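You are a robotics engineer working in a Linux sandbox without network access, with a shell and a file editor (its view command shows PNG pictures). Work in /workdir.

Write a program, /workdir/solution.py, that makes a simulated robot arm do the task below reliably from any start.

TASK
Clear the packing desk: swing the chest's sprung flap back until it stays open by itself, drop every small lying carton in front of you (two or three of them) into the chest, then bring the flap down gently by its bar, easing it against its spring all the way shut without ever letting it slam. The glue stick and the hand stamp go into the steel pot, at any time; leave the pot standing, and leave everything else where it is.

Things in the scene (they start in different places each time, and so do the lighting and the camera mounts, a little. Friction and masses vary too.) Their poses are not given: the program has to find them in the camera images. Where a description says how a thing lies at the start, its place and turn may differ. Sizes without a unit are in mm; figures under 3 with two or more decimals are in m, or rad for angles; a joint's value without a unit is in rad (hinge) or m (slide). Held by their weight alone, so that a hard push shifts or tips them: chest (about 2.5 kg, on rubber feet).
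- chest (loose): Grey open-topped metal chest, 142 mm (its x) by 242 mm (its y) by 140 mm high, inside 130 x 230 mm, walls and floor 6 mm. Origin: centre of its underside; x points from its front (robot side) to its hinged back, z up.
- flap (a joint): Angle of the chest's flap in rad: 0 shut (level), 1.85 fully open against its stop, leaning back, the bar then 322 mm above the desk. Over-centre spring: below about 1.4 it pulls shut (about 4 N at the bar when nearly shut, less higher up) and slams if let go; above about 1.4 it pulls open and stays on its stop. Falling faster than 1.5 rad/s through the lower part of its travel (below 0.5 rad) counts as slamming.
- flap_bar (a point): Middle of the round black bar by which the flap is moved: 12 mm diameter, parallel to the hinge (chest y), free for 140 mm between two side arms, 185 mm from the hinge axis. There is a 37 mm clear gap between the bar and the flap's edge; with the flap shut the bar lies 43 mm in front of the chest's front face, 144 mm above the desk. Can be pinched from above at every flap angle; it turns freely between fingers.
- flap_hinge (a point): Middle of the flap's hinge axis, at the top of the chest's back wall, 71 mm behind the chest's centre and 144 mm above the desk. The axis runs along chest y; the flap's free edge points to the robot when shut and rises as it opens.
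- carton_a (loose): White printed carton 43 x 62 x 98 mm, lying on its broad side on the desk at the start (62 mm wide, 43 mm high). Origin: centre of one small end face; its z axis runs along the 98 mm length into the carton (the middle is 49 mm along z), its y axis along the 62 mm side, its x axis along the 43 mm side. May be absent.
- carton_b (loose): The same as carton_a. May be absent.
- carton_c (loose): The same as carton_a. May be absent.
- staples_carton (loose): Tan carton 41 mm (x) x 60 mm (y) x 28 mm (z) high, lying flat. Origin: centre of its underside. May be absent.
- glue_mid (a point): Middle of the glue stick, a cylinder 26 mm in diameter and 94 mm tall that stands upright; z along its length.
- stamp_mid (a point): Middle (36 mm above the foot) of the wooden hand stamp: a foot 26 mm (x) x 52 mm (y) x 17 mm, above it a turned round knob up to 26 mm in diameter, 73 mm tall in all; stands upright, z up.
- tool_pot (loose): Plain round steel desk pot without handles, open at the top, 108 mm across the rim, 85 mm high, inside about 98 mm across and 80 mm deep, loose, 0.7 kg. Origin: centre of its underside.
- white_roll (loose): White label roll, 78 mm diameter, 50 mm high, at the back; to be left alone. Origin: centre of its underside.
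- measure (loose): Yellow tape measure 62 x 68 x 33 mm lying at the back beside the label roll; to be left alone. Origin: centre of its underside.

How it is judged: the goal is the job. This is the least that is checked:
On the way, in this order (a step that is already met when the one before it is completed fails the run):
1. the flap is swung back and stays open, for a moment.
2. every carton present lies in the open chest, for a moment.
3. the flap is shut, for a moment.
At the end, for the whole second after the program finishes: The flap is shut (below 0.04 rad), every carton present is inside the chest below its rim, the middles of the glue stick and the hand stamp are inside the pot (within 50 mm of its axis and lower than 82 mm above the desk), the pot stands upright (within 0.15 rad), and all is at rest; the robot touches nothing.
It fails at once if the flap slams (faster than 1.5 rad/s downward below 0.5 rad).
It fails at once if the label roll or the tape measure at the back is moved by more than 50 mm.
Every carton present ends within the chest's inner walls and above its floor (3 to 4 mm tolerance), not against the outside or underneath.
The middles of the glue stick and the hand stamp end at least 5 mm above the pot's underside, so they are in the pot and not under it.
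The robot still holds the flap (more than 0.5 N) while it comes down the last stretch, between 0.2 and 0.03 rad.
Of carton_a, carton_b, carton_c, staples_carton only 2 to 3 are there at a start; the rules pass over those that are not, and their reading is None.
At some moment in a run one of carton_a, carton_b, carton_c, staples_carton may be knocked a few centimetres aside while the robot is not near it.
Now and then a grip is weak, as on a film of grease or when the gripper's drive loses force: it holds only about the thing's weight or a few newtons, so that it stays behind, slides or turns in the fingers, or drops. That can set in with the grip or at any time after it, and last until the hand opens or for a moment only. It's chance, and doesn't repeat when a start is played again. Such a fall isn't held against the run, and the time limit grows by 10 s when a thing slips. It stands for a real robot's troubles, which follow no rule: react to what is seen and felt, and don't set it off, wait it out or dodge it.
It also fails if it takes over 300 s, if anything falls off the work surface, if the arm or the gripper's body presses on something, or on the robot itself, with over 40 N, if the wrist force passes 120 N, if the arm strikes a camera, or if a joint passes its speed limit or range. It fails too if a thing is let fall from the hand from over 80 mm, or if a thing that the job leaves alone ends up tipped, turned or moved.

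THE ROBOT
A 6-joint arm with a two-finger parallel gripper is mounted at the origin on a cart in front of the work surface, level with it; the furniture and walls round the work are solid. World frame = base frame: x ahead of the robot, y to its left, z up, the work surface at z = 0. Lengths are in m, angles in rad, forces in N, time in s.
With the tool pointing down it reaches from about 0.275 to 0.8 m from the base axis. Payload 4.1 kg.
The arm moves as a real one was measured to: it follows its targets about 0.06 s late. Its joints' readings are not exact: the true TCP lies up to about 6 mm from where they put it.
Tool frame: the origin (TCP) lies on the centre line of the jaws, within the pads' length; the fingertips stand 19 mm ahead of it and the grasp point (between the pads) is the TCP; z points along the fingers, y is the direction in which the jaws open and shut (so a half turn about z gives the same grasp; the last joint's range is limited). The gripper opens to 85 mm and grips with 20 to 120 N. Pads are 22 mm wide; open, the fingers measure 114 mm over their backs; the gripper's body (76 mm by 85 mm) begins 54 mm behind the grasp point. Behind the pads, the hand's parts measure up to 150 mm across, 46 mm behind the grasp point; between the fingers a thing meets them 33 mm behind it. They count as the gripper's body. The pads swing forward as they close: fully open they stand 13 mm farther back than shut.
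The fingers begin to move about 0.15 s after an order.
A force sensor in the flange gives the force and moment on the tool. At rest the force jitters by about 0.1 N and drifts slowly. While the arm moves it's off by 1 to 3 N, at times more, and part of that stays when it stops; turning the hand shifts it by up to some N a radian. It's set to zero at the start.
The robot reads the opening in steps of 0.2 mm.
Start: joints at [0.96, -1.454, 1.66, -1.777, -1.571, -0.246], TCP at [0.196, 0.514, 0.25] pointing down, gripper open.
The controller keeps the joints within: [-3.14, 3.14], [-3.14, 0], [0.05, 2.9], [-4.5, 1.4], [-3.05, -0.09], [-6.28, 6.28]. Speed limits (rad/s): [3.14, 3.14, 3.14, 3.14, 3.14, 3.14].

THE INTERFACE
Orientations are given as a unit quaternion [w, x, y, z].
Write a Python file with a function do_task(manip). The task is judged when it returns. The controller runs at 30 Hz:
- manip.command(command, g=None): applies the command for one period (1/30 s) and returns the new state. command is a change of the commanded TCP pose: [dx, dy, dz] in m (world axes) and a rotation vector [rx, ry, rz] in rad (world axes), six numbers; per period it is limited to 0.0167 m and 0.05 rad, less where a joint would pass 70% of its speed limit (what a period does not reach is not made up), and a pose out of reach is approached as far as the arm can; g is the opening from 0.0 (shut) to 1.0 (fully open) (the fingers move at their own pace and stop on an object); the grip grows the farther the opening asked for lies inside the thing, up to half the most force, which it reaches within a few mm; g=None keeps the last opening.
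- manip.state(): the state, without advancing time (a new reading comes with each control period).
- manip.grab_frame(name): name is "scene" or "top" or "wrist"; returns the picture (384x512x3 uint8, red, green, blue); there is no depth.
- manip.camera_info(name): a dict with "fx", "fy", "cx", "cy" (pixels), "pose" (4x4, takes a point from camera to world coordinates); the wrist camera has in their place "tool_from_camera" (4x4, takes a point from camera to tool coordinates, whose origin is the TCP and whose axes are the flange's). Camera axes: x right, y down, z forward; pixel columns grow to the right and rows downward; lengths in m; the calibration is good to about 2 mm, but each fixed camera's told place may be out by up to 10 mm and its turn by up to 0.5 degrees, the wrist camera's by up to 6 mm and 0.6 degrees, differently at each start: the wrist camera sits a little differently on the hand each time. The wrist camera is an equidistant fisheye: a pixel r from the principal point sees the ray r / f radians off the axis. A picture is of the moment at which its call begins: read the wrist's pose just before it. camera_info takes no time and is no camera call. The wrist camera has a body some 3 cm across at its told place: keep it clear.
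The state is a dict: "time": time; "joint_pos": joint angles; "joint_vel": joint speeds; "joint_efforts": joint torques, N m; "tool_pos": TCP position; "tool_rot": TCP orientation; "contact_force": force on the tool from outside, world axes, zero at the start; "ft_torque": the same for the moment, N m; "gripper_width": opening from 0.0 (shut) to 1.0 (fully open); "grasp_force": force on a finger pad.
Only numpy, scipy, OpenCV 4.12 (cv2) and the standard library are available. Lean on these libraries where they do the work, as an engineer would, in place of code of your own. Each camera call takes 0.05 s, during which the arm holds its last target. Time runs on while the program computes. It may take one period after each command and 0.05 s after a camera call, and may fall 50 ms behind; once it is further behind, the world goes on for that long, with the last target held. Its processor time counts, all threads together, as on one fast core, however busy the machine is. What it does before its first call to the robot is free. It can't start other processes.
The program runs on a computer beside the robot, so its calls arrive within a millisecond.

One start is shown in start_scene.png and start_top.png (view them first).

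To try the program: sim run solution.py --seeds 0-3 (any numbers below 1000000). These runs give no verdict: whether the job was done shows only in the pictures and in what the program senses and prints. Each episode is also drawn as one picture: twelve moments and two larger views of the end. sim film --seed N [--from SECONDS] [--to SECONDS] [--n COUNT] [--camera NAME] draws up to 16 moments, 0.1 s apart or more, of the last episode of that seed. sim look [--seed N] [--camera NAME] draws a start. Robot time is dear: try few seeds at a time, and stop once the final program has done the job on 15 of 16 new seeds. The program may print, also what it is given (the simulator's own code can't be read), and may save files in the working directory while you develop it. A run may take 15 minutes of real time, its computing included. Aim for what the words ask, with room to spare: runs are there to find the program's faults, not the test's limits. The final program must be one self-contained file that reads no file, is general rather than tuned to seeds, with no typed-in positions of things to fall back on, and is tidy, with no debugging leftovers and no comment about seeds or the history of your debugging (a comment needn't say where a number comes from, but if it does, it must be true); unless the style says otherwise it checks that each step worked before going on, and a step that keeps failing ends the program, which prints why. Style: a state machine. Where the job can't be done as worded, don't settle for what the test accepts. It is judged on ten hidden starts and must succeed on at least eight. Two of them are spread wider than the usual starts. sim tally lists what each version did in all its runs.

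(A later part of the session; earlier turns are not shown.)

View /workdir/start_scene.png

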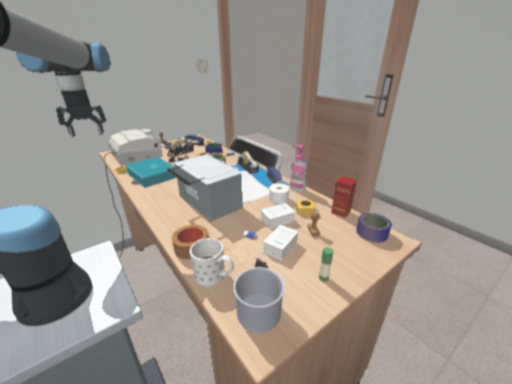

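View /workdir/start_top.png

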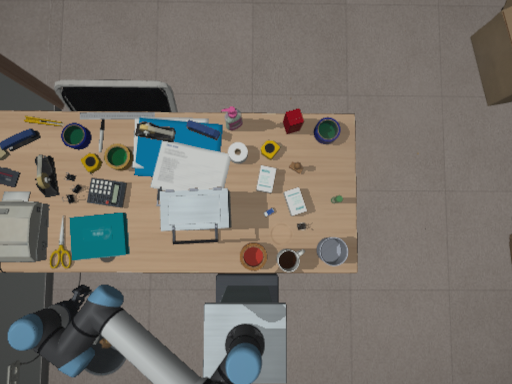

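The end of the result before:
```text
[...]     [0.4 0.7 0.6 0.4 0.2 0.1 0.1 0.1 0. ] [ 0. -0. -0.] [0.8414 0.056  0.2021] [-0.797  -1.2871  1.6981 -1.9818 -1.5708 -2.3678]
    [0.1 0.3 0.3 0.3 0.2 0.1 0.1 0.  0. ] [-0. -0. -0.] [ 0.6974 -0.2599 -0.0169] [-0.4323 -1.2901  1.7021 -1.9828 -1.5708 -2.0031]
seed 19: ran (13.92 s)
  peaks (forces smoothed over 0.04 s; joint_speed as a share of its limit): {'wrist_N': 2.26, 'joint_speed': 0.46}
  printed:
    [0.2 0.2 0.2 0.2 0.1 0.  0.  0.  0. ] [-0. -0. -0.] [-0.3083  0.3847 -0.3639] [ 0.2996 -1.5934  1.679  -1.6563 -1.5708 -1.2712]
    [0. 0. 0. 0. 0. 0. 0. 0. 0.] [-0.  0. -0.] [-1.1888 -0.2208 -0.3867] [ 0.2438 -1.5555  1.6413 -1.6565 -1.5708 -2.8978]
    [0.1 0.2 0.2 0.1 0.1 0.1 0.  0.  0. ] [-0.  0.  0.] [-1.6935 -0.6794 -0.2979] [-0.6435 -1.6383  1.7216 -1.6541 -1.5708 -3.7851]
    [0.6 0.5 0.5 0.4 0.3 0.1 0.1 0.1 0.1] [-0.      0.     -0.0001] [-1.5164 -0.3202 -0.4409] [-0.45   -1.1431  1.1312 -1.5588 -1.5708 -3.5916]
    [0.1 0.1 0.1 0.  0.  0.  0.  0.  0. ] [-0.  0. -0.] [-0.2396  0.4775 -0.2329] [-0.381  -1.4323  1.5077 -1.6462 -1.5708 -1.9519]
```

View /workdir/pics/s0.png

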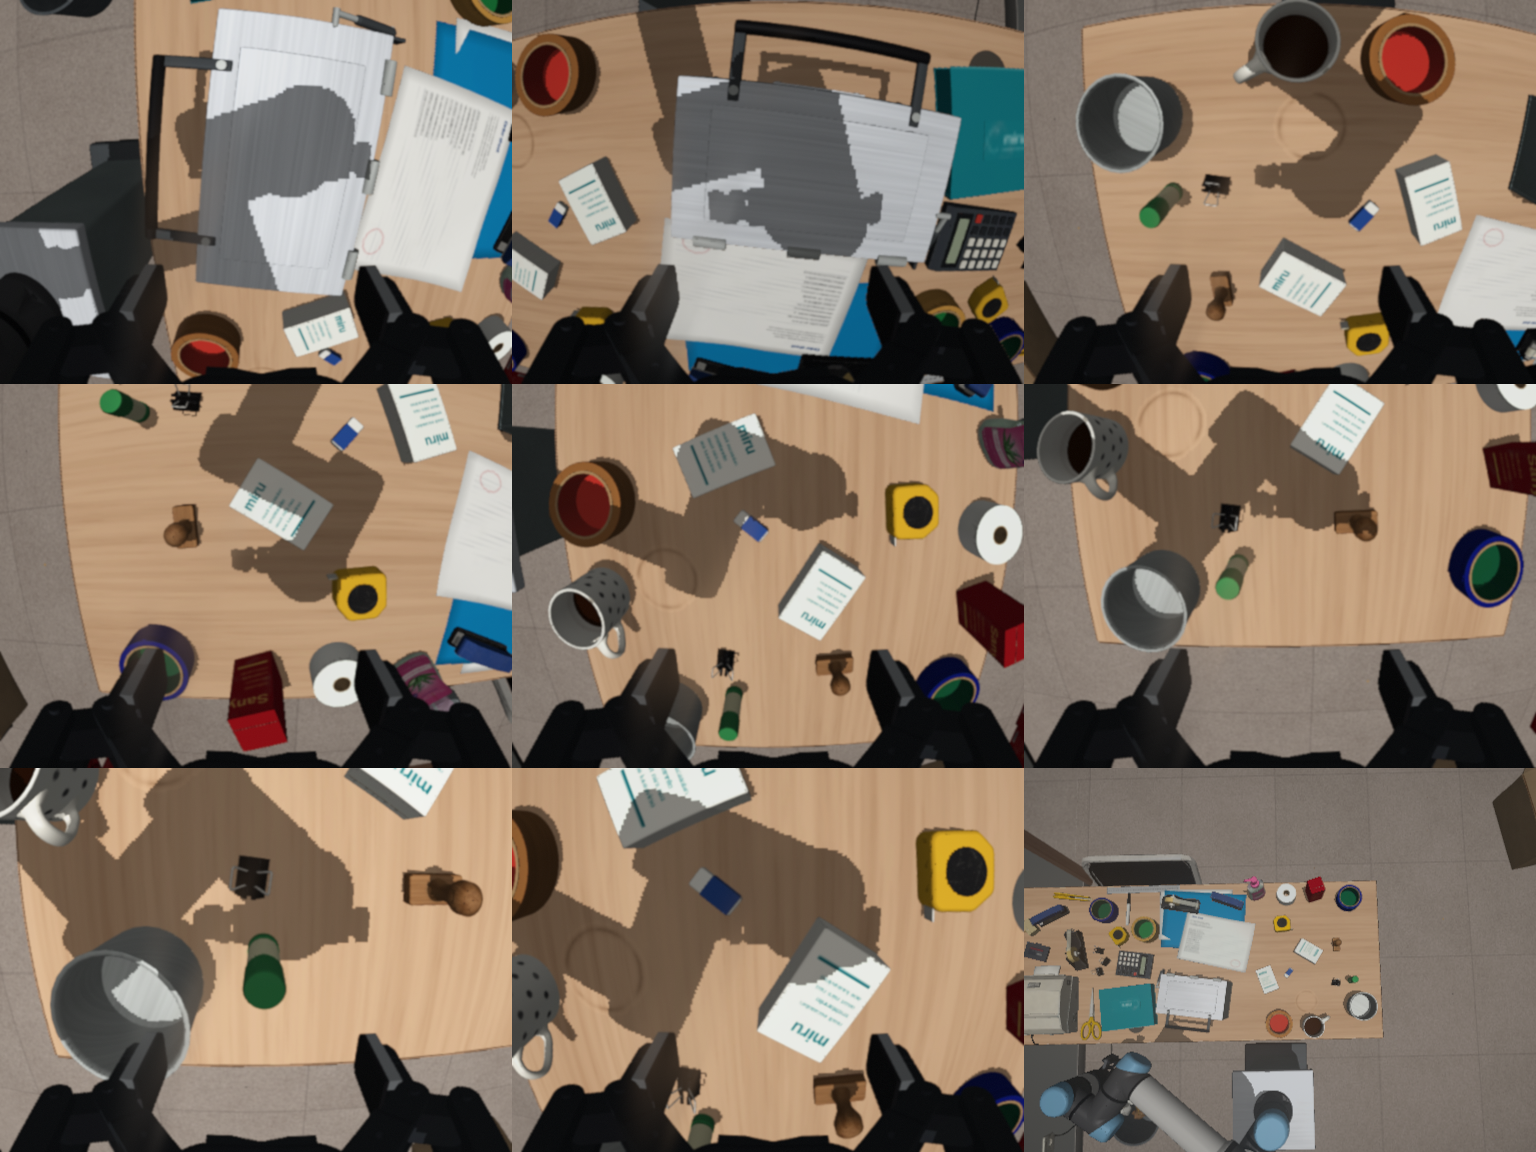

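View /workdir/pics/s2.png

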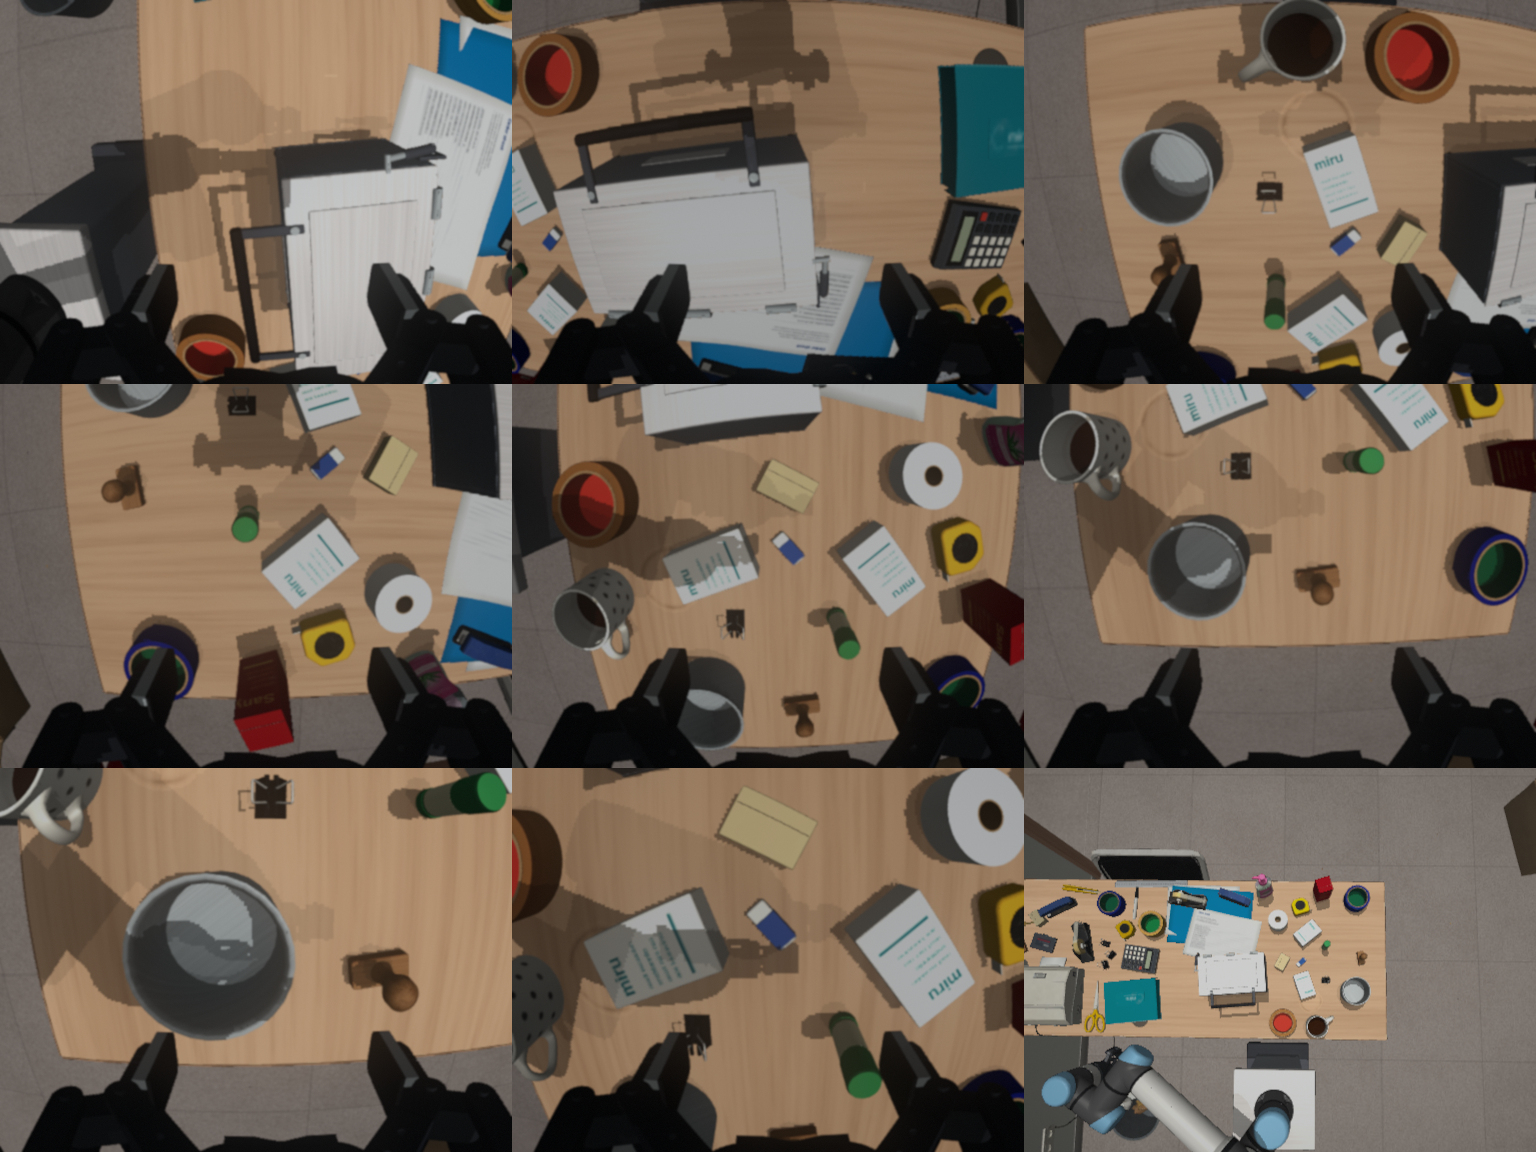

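```bash
cd /workdir; cat > dev/chroma.py <<'E'
import pickle,glob,cv2,numpy as np
out=[]
for i,f in enumerate(sorted(glob.glob('data/s*.pkl'))):
    d=pickle.load(open(f,'rb'))
    im=d['views'][3][1]
    L=np.log(cv2.GaussianBlur(im.astype('f4'),(0,0),.7)+2)
    a=L[...,0]-L[...,1]; b=L[...,1]-L[...,2]
    a0,b0=np.median(a[:250,100:420]),np.median(b[:250,100:420]); print(a0,b0)
    cm=lambda x:cv2.applyColorMap(np.clip(128+x*400,0,255).astype('u1'),cv2.COLORMAP_TURBO)
    out.append(np.hstack([im[...,::-1],cm(a-a0),cm(b-b0)]))
cv2.imwrite('pics/c.png',np.vstack(out))
E
python3 dev/chroma.py
```

View /workdir/pics/c.png

```text
0.20117116 0.23977113
0.22125721 0.23637772
0.20789099 0.2503376
0.23889208 0.29676342
```

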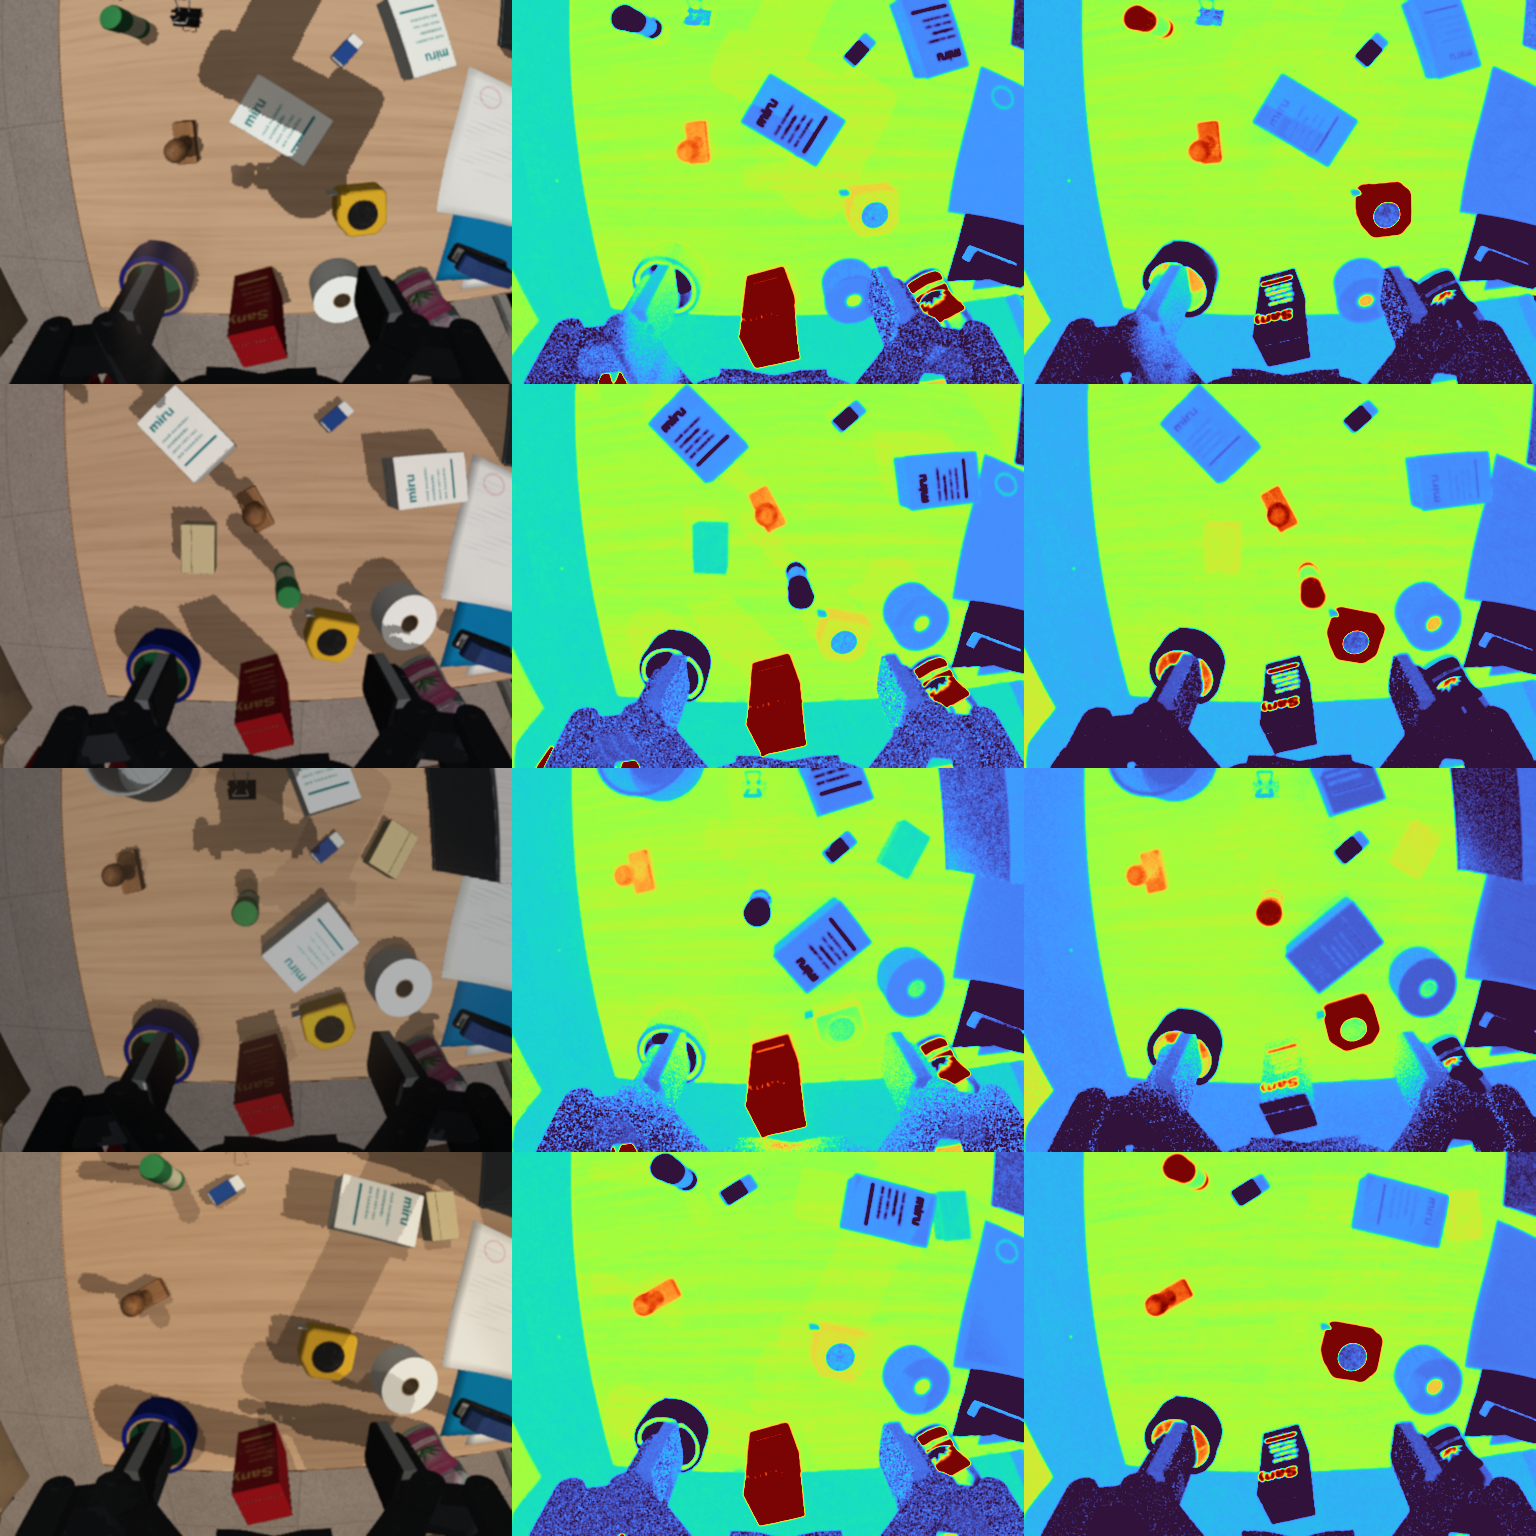

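```bash
cd /workdir; cat > dev/cal.py <<'E'
import pickle,glob,cv2,numpy as np,itertools,time
from scipy.spatial.transform import Rotation as Rot
from scipy.optimize import least_squares
np.set_printoptions(precision=2,suppress=True,linewidth=150)
def T(p,R):
    M=np.eye(4);M[:3,:3]=R;M[:3,3]=p;return M
def rays(uv,I):
    m=(uv-[I['cx'],I['cy']])/[I['fx'],I['fy']];r=np.linalg.norm(m,axis=1,keepdims=True)
    return np.hstack([m*np.sinc(r/np.pi),np.cos(r)])
def cal(d,idx):
    I=d['wrist_info'];sift=cv2.SIFT_create(600,contrastThreshold=0.02);F=[]
    for i in idx:
        s,im=d['views'][i];mask=np.zeros(im.shape[:2],'u1');mask[:260]=1;mask[:350,195:330]=1
        k,de=sift.detectAndCompute(cv2.cvtColor(im,cv2.COLOR_RGB2GRAY),mask)
        F.append((T(s['tool_pos'],Rot.from_quat(s['tool_rot'],scalar_first=True).as_matrix()),rays(np.array([x.pt for x in k])-.25,I),de))
    A,B,ra,rb=[],[],[],[]
    for a,b in itertools.combinations(F,2):
        for m,n in cv2.BFMatcher().knnMatch(a[2],b[2],k=2):
            if m.distance<.75*n.distance:A.append(a[0]);B.append(b[0]);ra.append(a[1][m.queryIdx]);rb.append(b[1][m.trainIdx])
    A,B,ra,rb=map(np.array,(A,B,ra,rb))
    def tri(x):
        X=T(x[:3],np.eye(3))@I['tool_from_camera']@T([0,0,0],Rot.from_rotvec(x[3:6]).as_matrix())
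        a,b=A@X,B@X;u=np.einsum('nij,nj->ni',a[:,:3,:3],ra);v=np.einsum('nij,nj->ni',b[:,:3,:3],rb)
        w=b[:,:3,3]-a[:,:3,3];n=np.cross(u,v);nn=(n*n).sum(1)
        s=(np.cross(w,v)*n).sum(1)/nn
        return (w*n).sum(1)/np.sqrt(nn),a[:,:3,3]+u*s[:,None]
    e,P=tri(np.zeros(6));ok=(abs(e)<.025)&(abs(P[:,2]-.07)<.12)
    A,B,ra,rb=A[ok],B[ok],ra[ok],rb[ok]
    x=np.zeros(6)
    for sc in (.004,.001):
        x=least_squares(lambda x:np.r_[tri(x)[0],x[:3]*.2,x[3:]*.12],x,loss='cauchy',f_scale=sc,x_scale=.005).x
    e,P=tri(x);z=P[(abs(e)<.0015)&(abs(P[:,2])<.012),2]
    print(idx,len(e),x[:3]*1e3,np.degrees(x[3:]),'med e',np.median(abs(e))*1e3//.01/100,'z',len(z),np.percentile(z,[25,50,75])*1e3)
for f in sorted(glob.glob('data/s*.pkl')):
    d=pickle.load(open(f,'rb'));print(f)
    for idx in ([0,1,2,3,4,5,6,7],[0,1,2,4],[2,3,4,5],[2,3,6,7]):
        t=time.time();cal(d,idx)
E
python3 dev/cal.py; cat > dev/chroma2.py <<'E'
import pickle,glob,cv2,numpy as np
out=[]
fs=sorted(glob.glob('data/g*.pkl'))
for i in (11,13,16,19,22):
    d=pickle.load(open(fs[i],'rb'))
    im=d['top'][95:290,130:380]
    L=np.log(im.astype('f4')+2)
    a=L[...,0]-L[...,1]; b=L[...,1]-L[...,2]
    a0,b0=np.median(a[60:160,110:220]),np.median(b[60:160,110:220]); print(a0,b0)
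    cm=lambda x:cv2.applyColorMap(np.clip(128+x*400,0,255).astype('u1'),cv2.COLORMAP_TURBO)
    out.append(cv2.resize(np.hstack([im[...,::-1],cm(a-a0),cm(b-b0)]),None,fx=2,fy=2))
cv2.imwrite('pics/c.png',np.vstack(out))
E
python3 dev/chroma2.py
```

View /workdir/pics/c.png

```text
data/s1799225601474.pkl
[0, 1, 2, 3, 4, 5, 6, 7] 296 [2.81 1.06 0.03] [-0.43  0.05  0.29] med e 0.29 z 46 [3.02 5.64 8.58]
[0, 1, 2, 4] 43 [1.63 2.43 0.  ] [-0.31 -0.13  0.31] med e 0.38 z 11 [7.86 8.42 9.51]
[2, 3, 4, 5] 124 [3.28 1.92 0.01] [-0.48 -0.06  0.29] med e 0.27 z 25 [2.99 4.29 5.91]
[2, 3, 6, 7] 65 [2.6  0.58 0.  ] [-0.37  0.11  0.34] med e 0.22 z 12 [2.14 2.57 3.72]
data/s1799225601994.pkl
[0, 1, 2, 3, 4, 5, 6, 7] 689 [ 5.31 -1.77  0.02] [ 0.04 -0.57  0.57] med e 0.33 z 271 [-0.3   1.1   2.86]
[0, 1, 2, 4] 108 [ 4.31 -0.38  0.  ] [ 0.15 -0.75  0.51] med e 0.39 z 66 [0.1  1.58 2.31]
[2, 3, 4, 5] 225 [ 5.1  -0.64  0.01] [ 0.07 -0.72  0.53] med e 0.3 z 91 [-0.13  1.11  2.55]
[2, 3, 6, 7] 198 [ 4.93 -1.08  0.  ] [ 0.07 -0.71  0.58] med e 0.33 z 68 [-0.04  0.99  3.23]
data/s1799225602599.pkl
[0, 1, 2, 3, 4, 5, 6, 7] 365 [ 1.76 -3.25  0.  ] [-0.48 -0.23  0.71] med e 0.45 z 123 [3.31 4.73 7.06]
[0, 1, 2, 4] 43 [-0.92 -1.08 -0.  ] [-0.13 -0.55  0.63] med e 0.56 z 12 [3.72 5.08 6.46]
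[2, 3, 4, 5] 186 [ 0.97 -2.81 -0.  ] [-0.36 -0.28  0.68] med e 0.38 z 54 [2.27 3.86 6.84]
[2, 3, 6, 7] 64 [ 1.86 -2.69 -0.  ] [-0.52 -0.32  0.71] med e 0.37 z 24 [3.77 4.44 5.35]
data/s1799225602641.pkl
[0, 1, 2, 3, 4, 5, 6, 7] 564 [ 0.99 -1.91 -0.01] [ 0.27 -0.22  0.49] med e 0.42 z 273 [5.6  6.64 7.67]
[0, 1, 2, 4] 74 [ 0.2  -0.07 -0.  ] [ 0.34 -0.45  0.46] med e 0.27 z 27 [7.02 7.75 8.51]
[2, 3, 4, 5] 206 [ 1.21 -0.55 -0.  ] [ 0.24 -0.38  0.49] med e 0.44 z 91 [5.92 6.89 7.81]
[2, 3, 6, 7] 131 [ 0.04 -1.19  0.  ] [ 0.38 -0.37  0.45] med e 0.52 z 76 [6.22 6.71 7.19]
0.18347836 0.21357441
0.16551447 0.21169615
0.22462368 0.27558994
0.17435312 0.21570873
0.18805218 0.2333107
```

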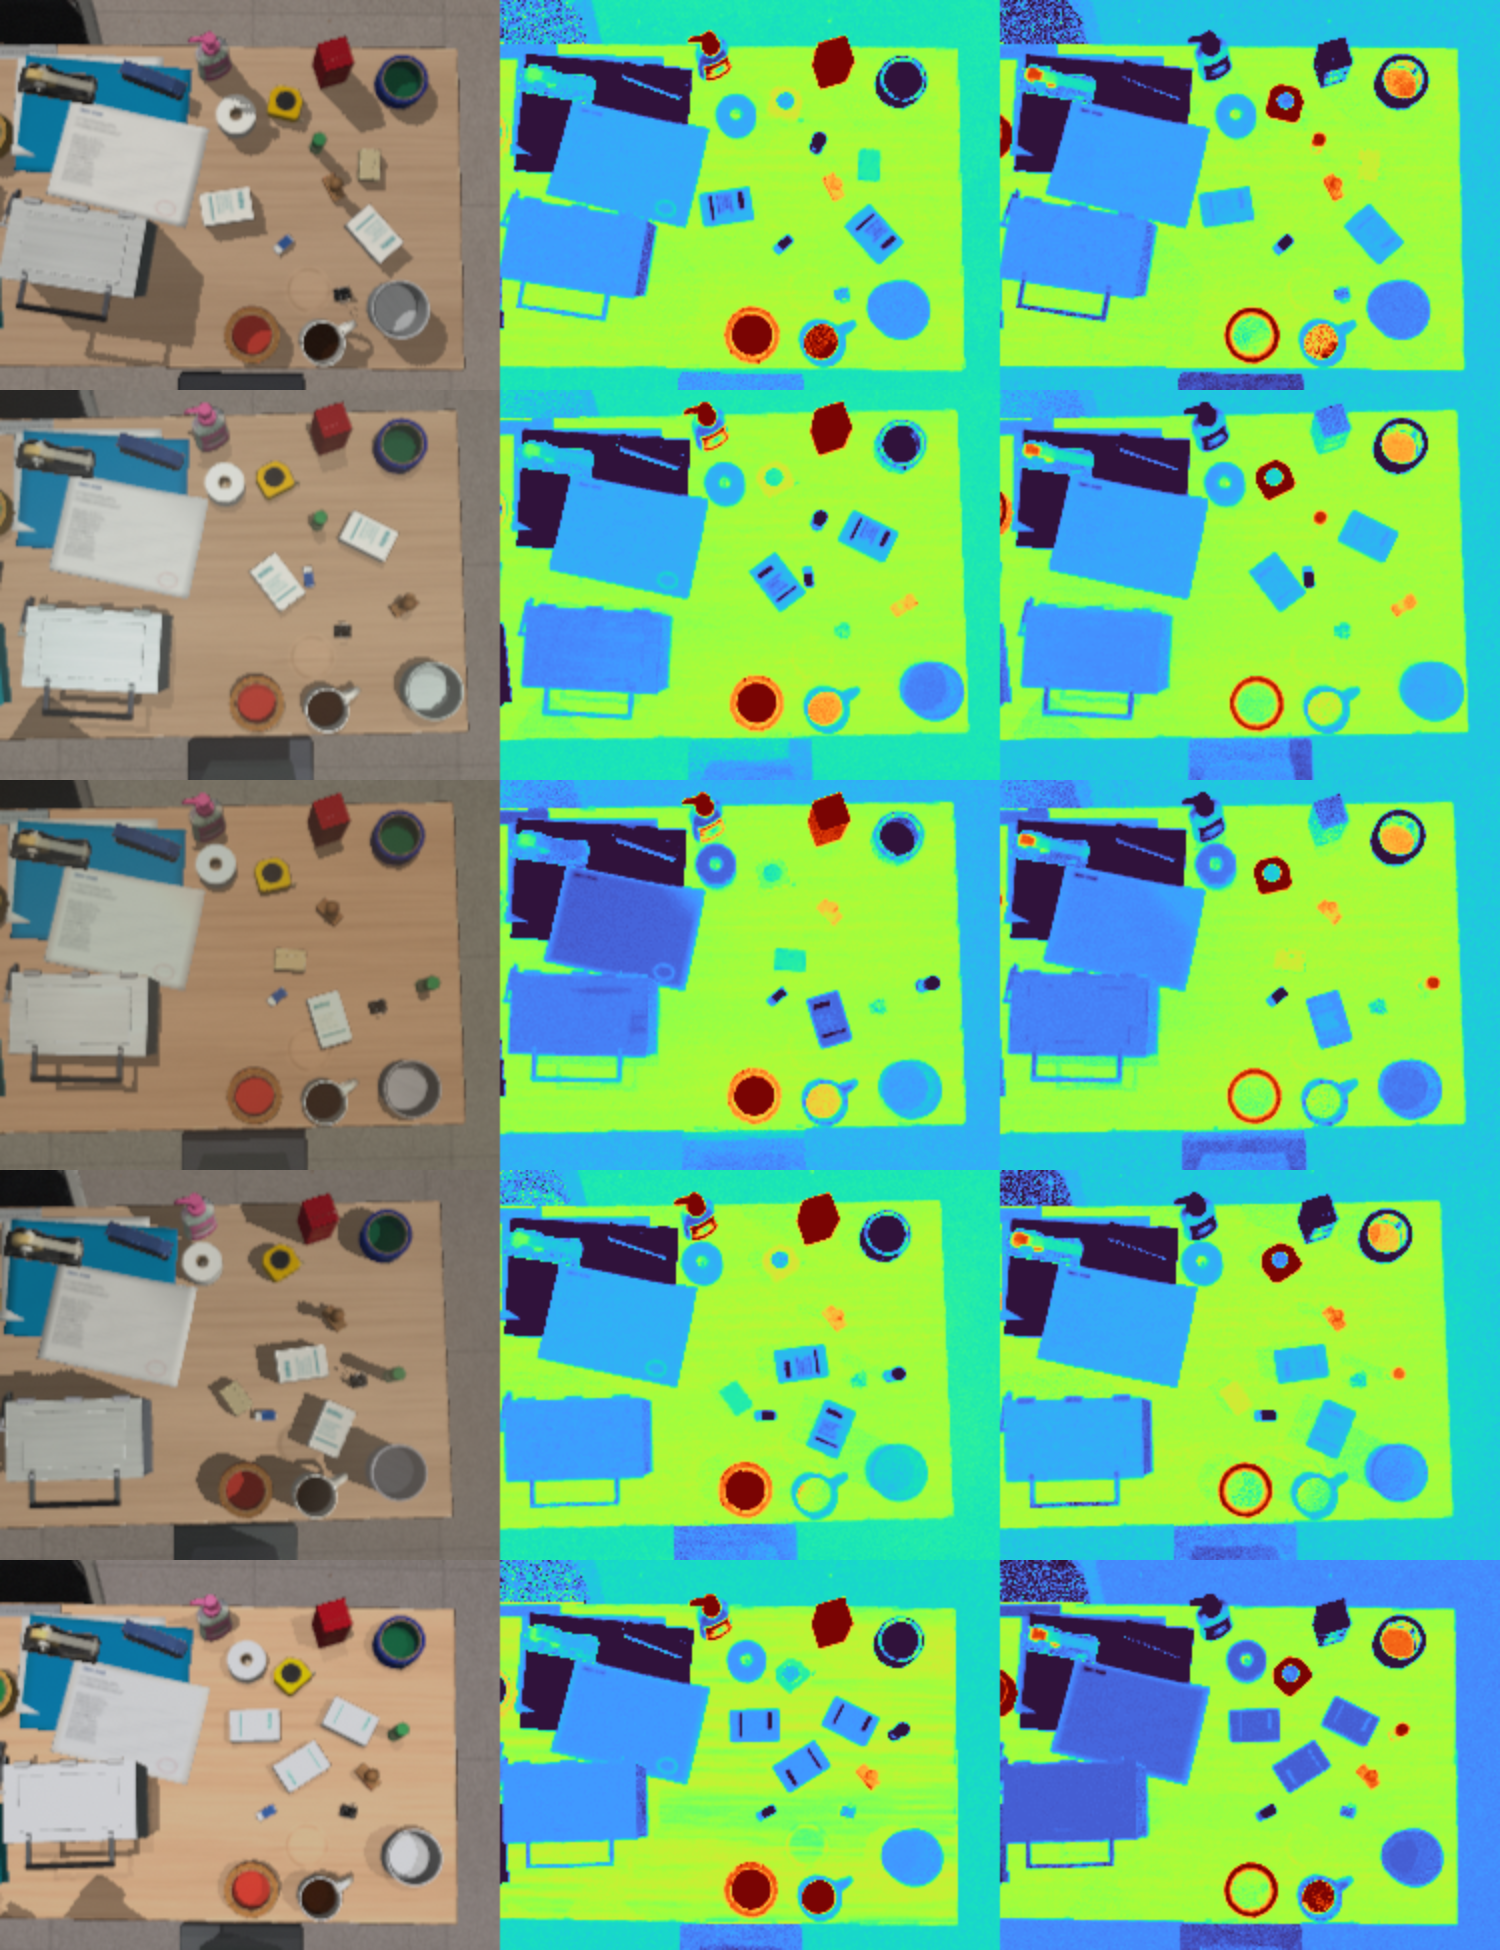

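```bash
cd /workdir; cat > dev/zoom.py <<'E'
import pickle,glob,cv2,numpy as np
from scipy.spatial.transform import Rotation as Rot
fs=sorted(glob.glob('data/s*.pkl'))
D=[pickle.load(open(f,'rb')) for f in fs]
def ortho(d,i,z,c,h=.17,res=.0005):
    I=d['wrist_info'];s,im=d['views'][i];M=np.eye(4);M[:3,:3]=Rot.from_quat(s['tool_rot'],scalar_first=True).as_matrix();M[:3,3]=s['tool_pos']
    T=np.linalg.inv(M@I['tool_from_camera'])
    X,Y=np.meshgrid(c[0]-np.arange(-h,h,res),c[1]-np.arange(-h,h,res),indexing='ij')
    P=np.stack([X,Y,np.full_like(X,z)],-1)@T[:3,:3].T+T[:3,3]
    r=np.hypot(P[...,0],P[...,1]);k=np.arctan2(r,P[...,2])/r*I['fx']
    return cv2.remap(im,(P[...,0]*k+I['cx']).astype('f4'),(P[...,1]*k+I['cy']).astype('f4'),cv2.INTER_CUBIC)[...,::-1]
a=np.hstack([ortho(D[0],0,.147,(.42,.28)),ortho(D[1],1,.147,(.44,.28))])
z=lambda d,i,u,v,h=68:cv2.resize(d['views'][i][1][max(v-h,0):max(v-h,0)+2*h,u-h:u+h,::-1],(340,340),interpolation=cv2.INTER_CUBIC)
b=np.hstack([z(D[0],6,440,120),z(D[0],7,325,316),z(D[2],7,345,280),z(D[2],6,380,215)])
cv2.imwrite('pics/c.png',np.vstack([a,b]))
E
python3 dev/zoom.py
```

View /workdir/pics/c.png

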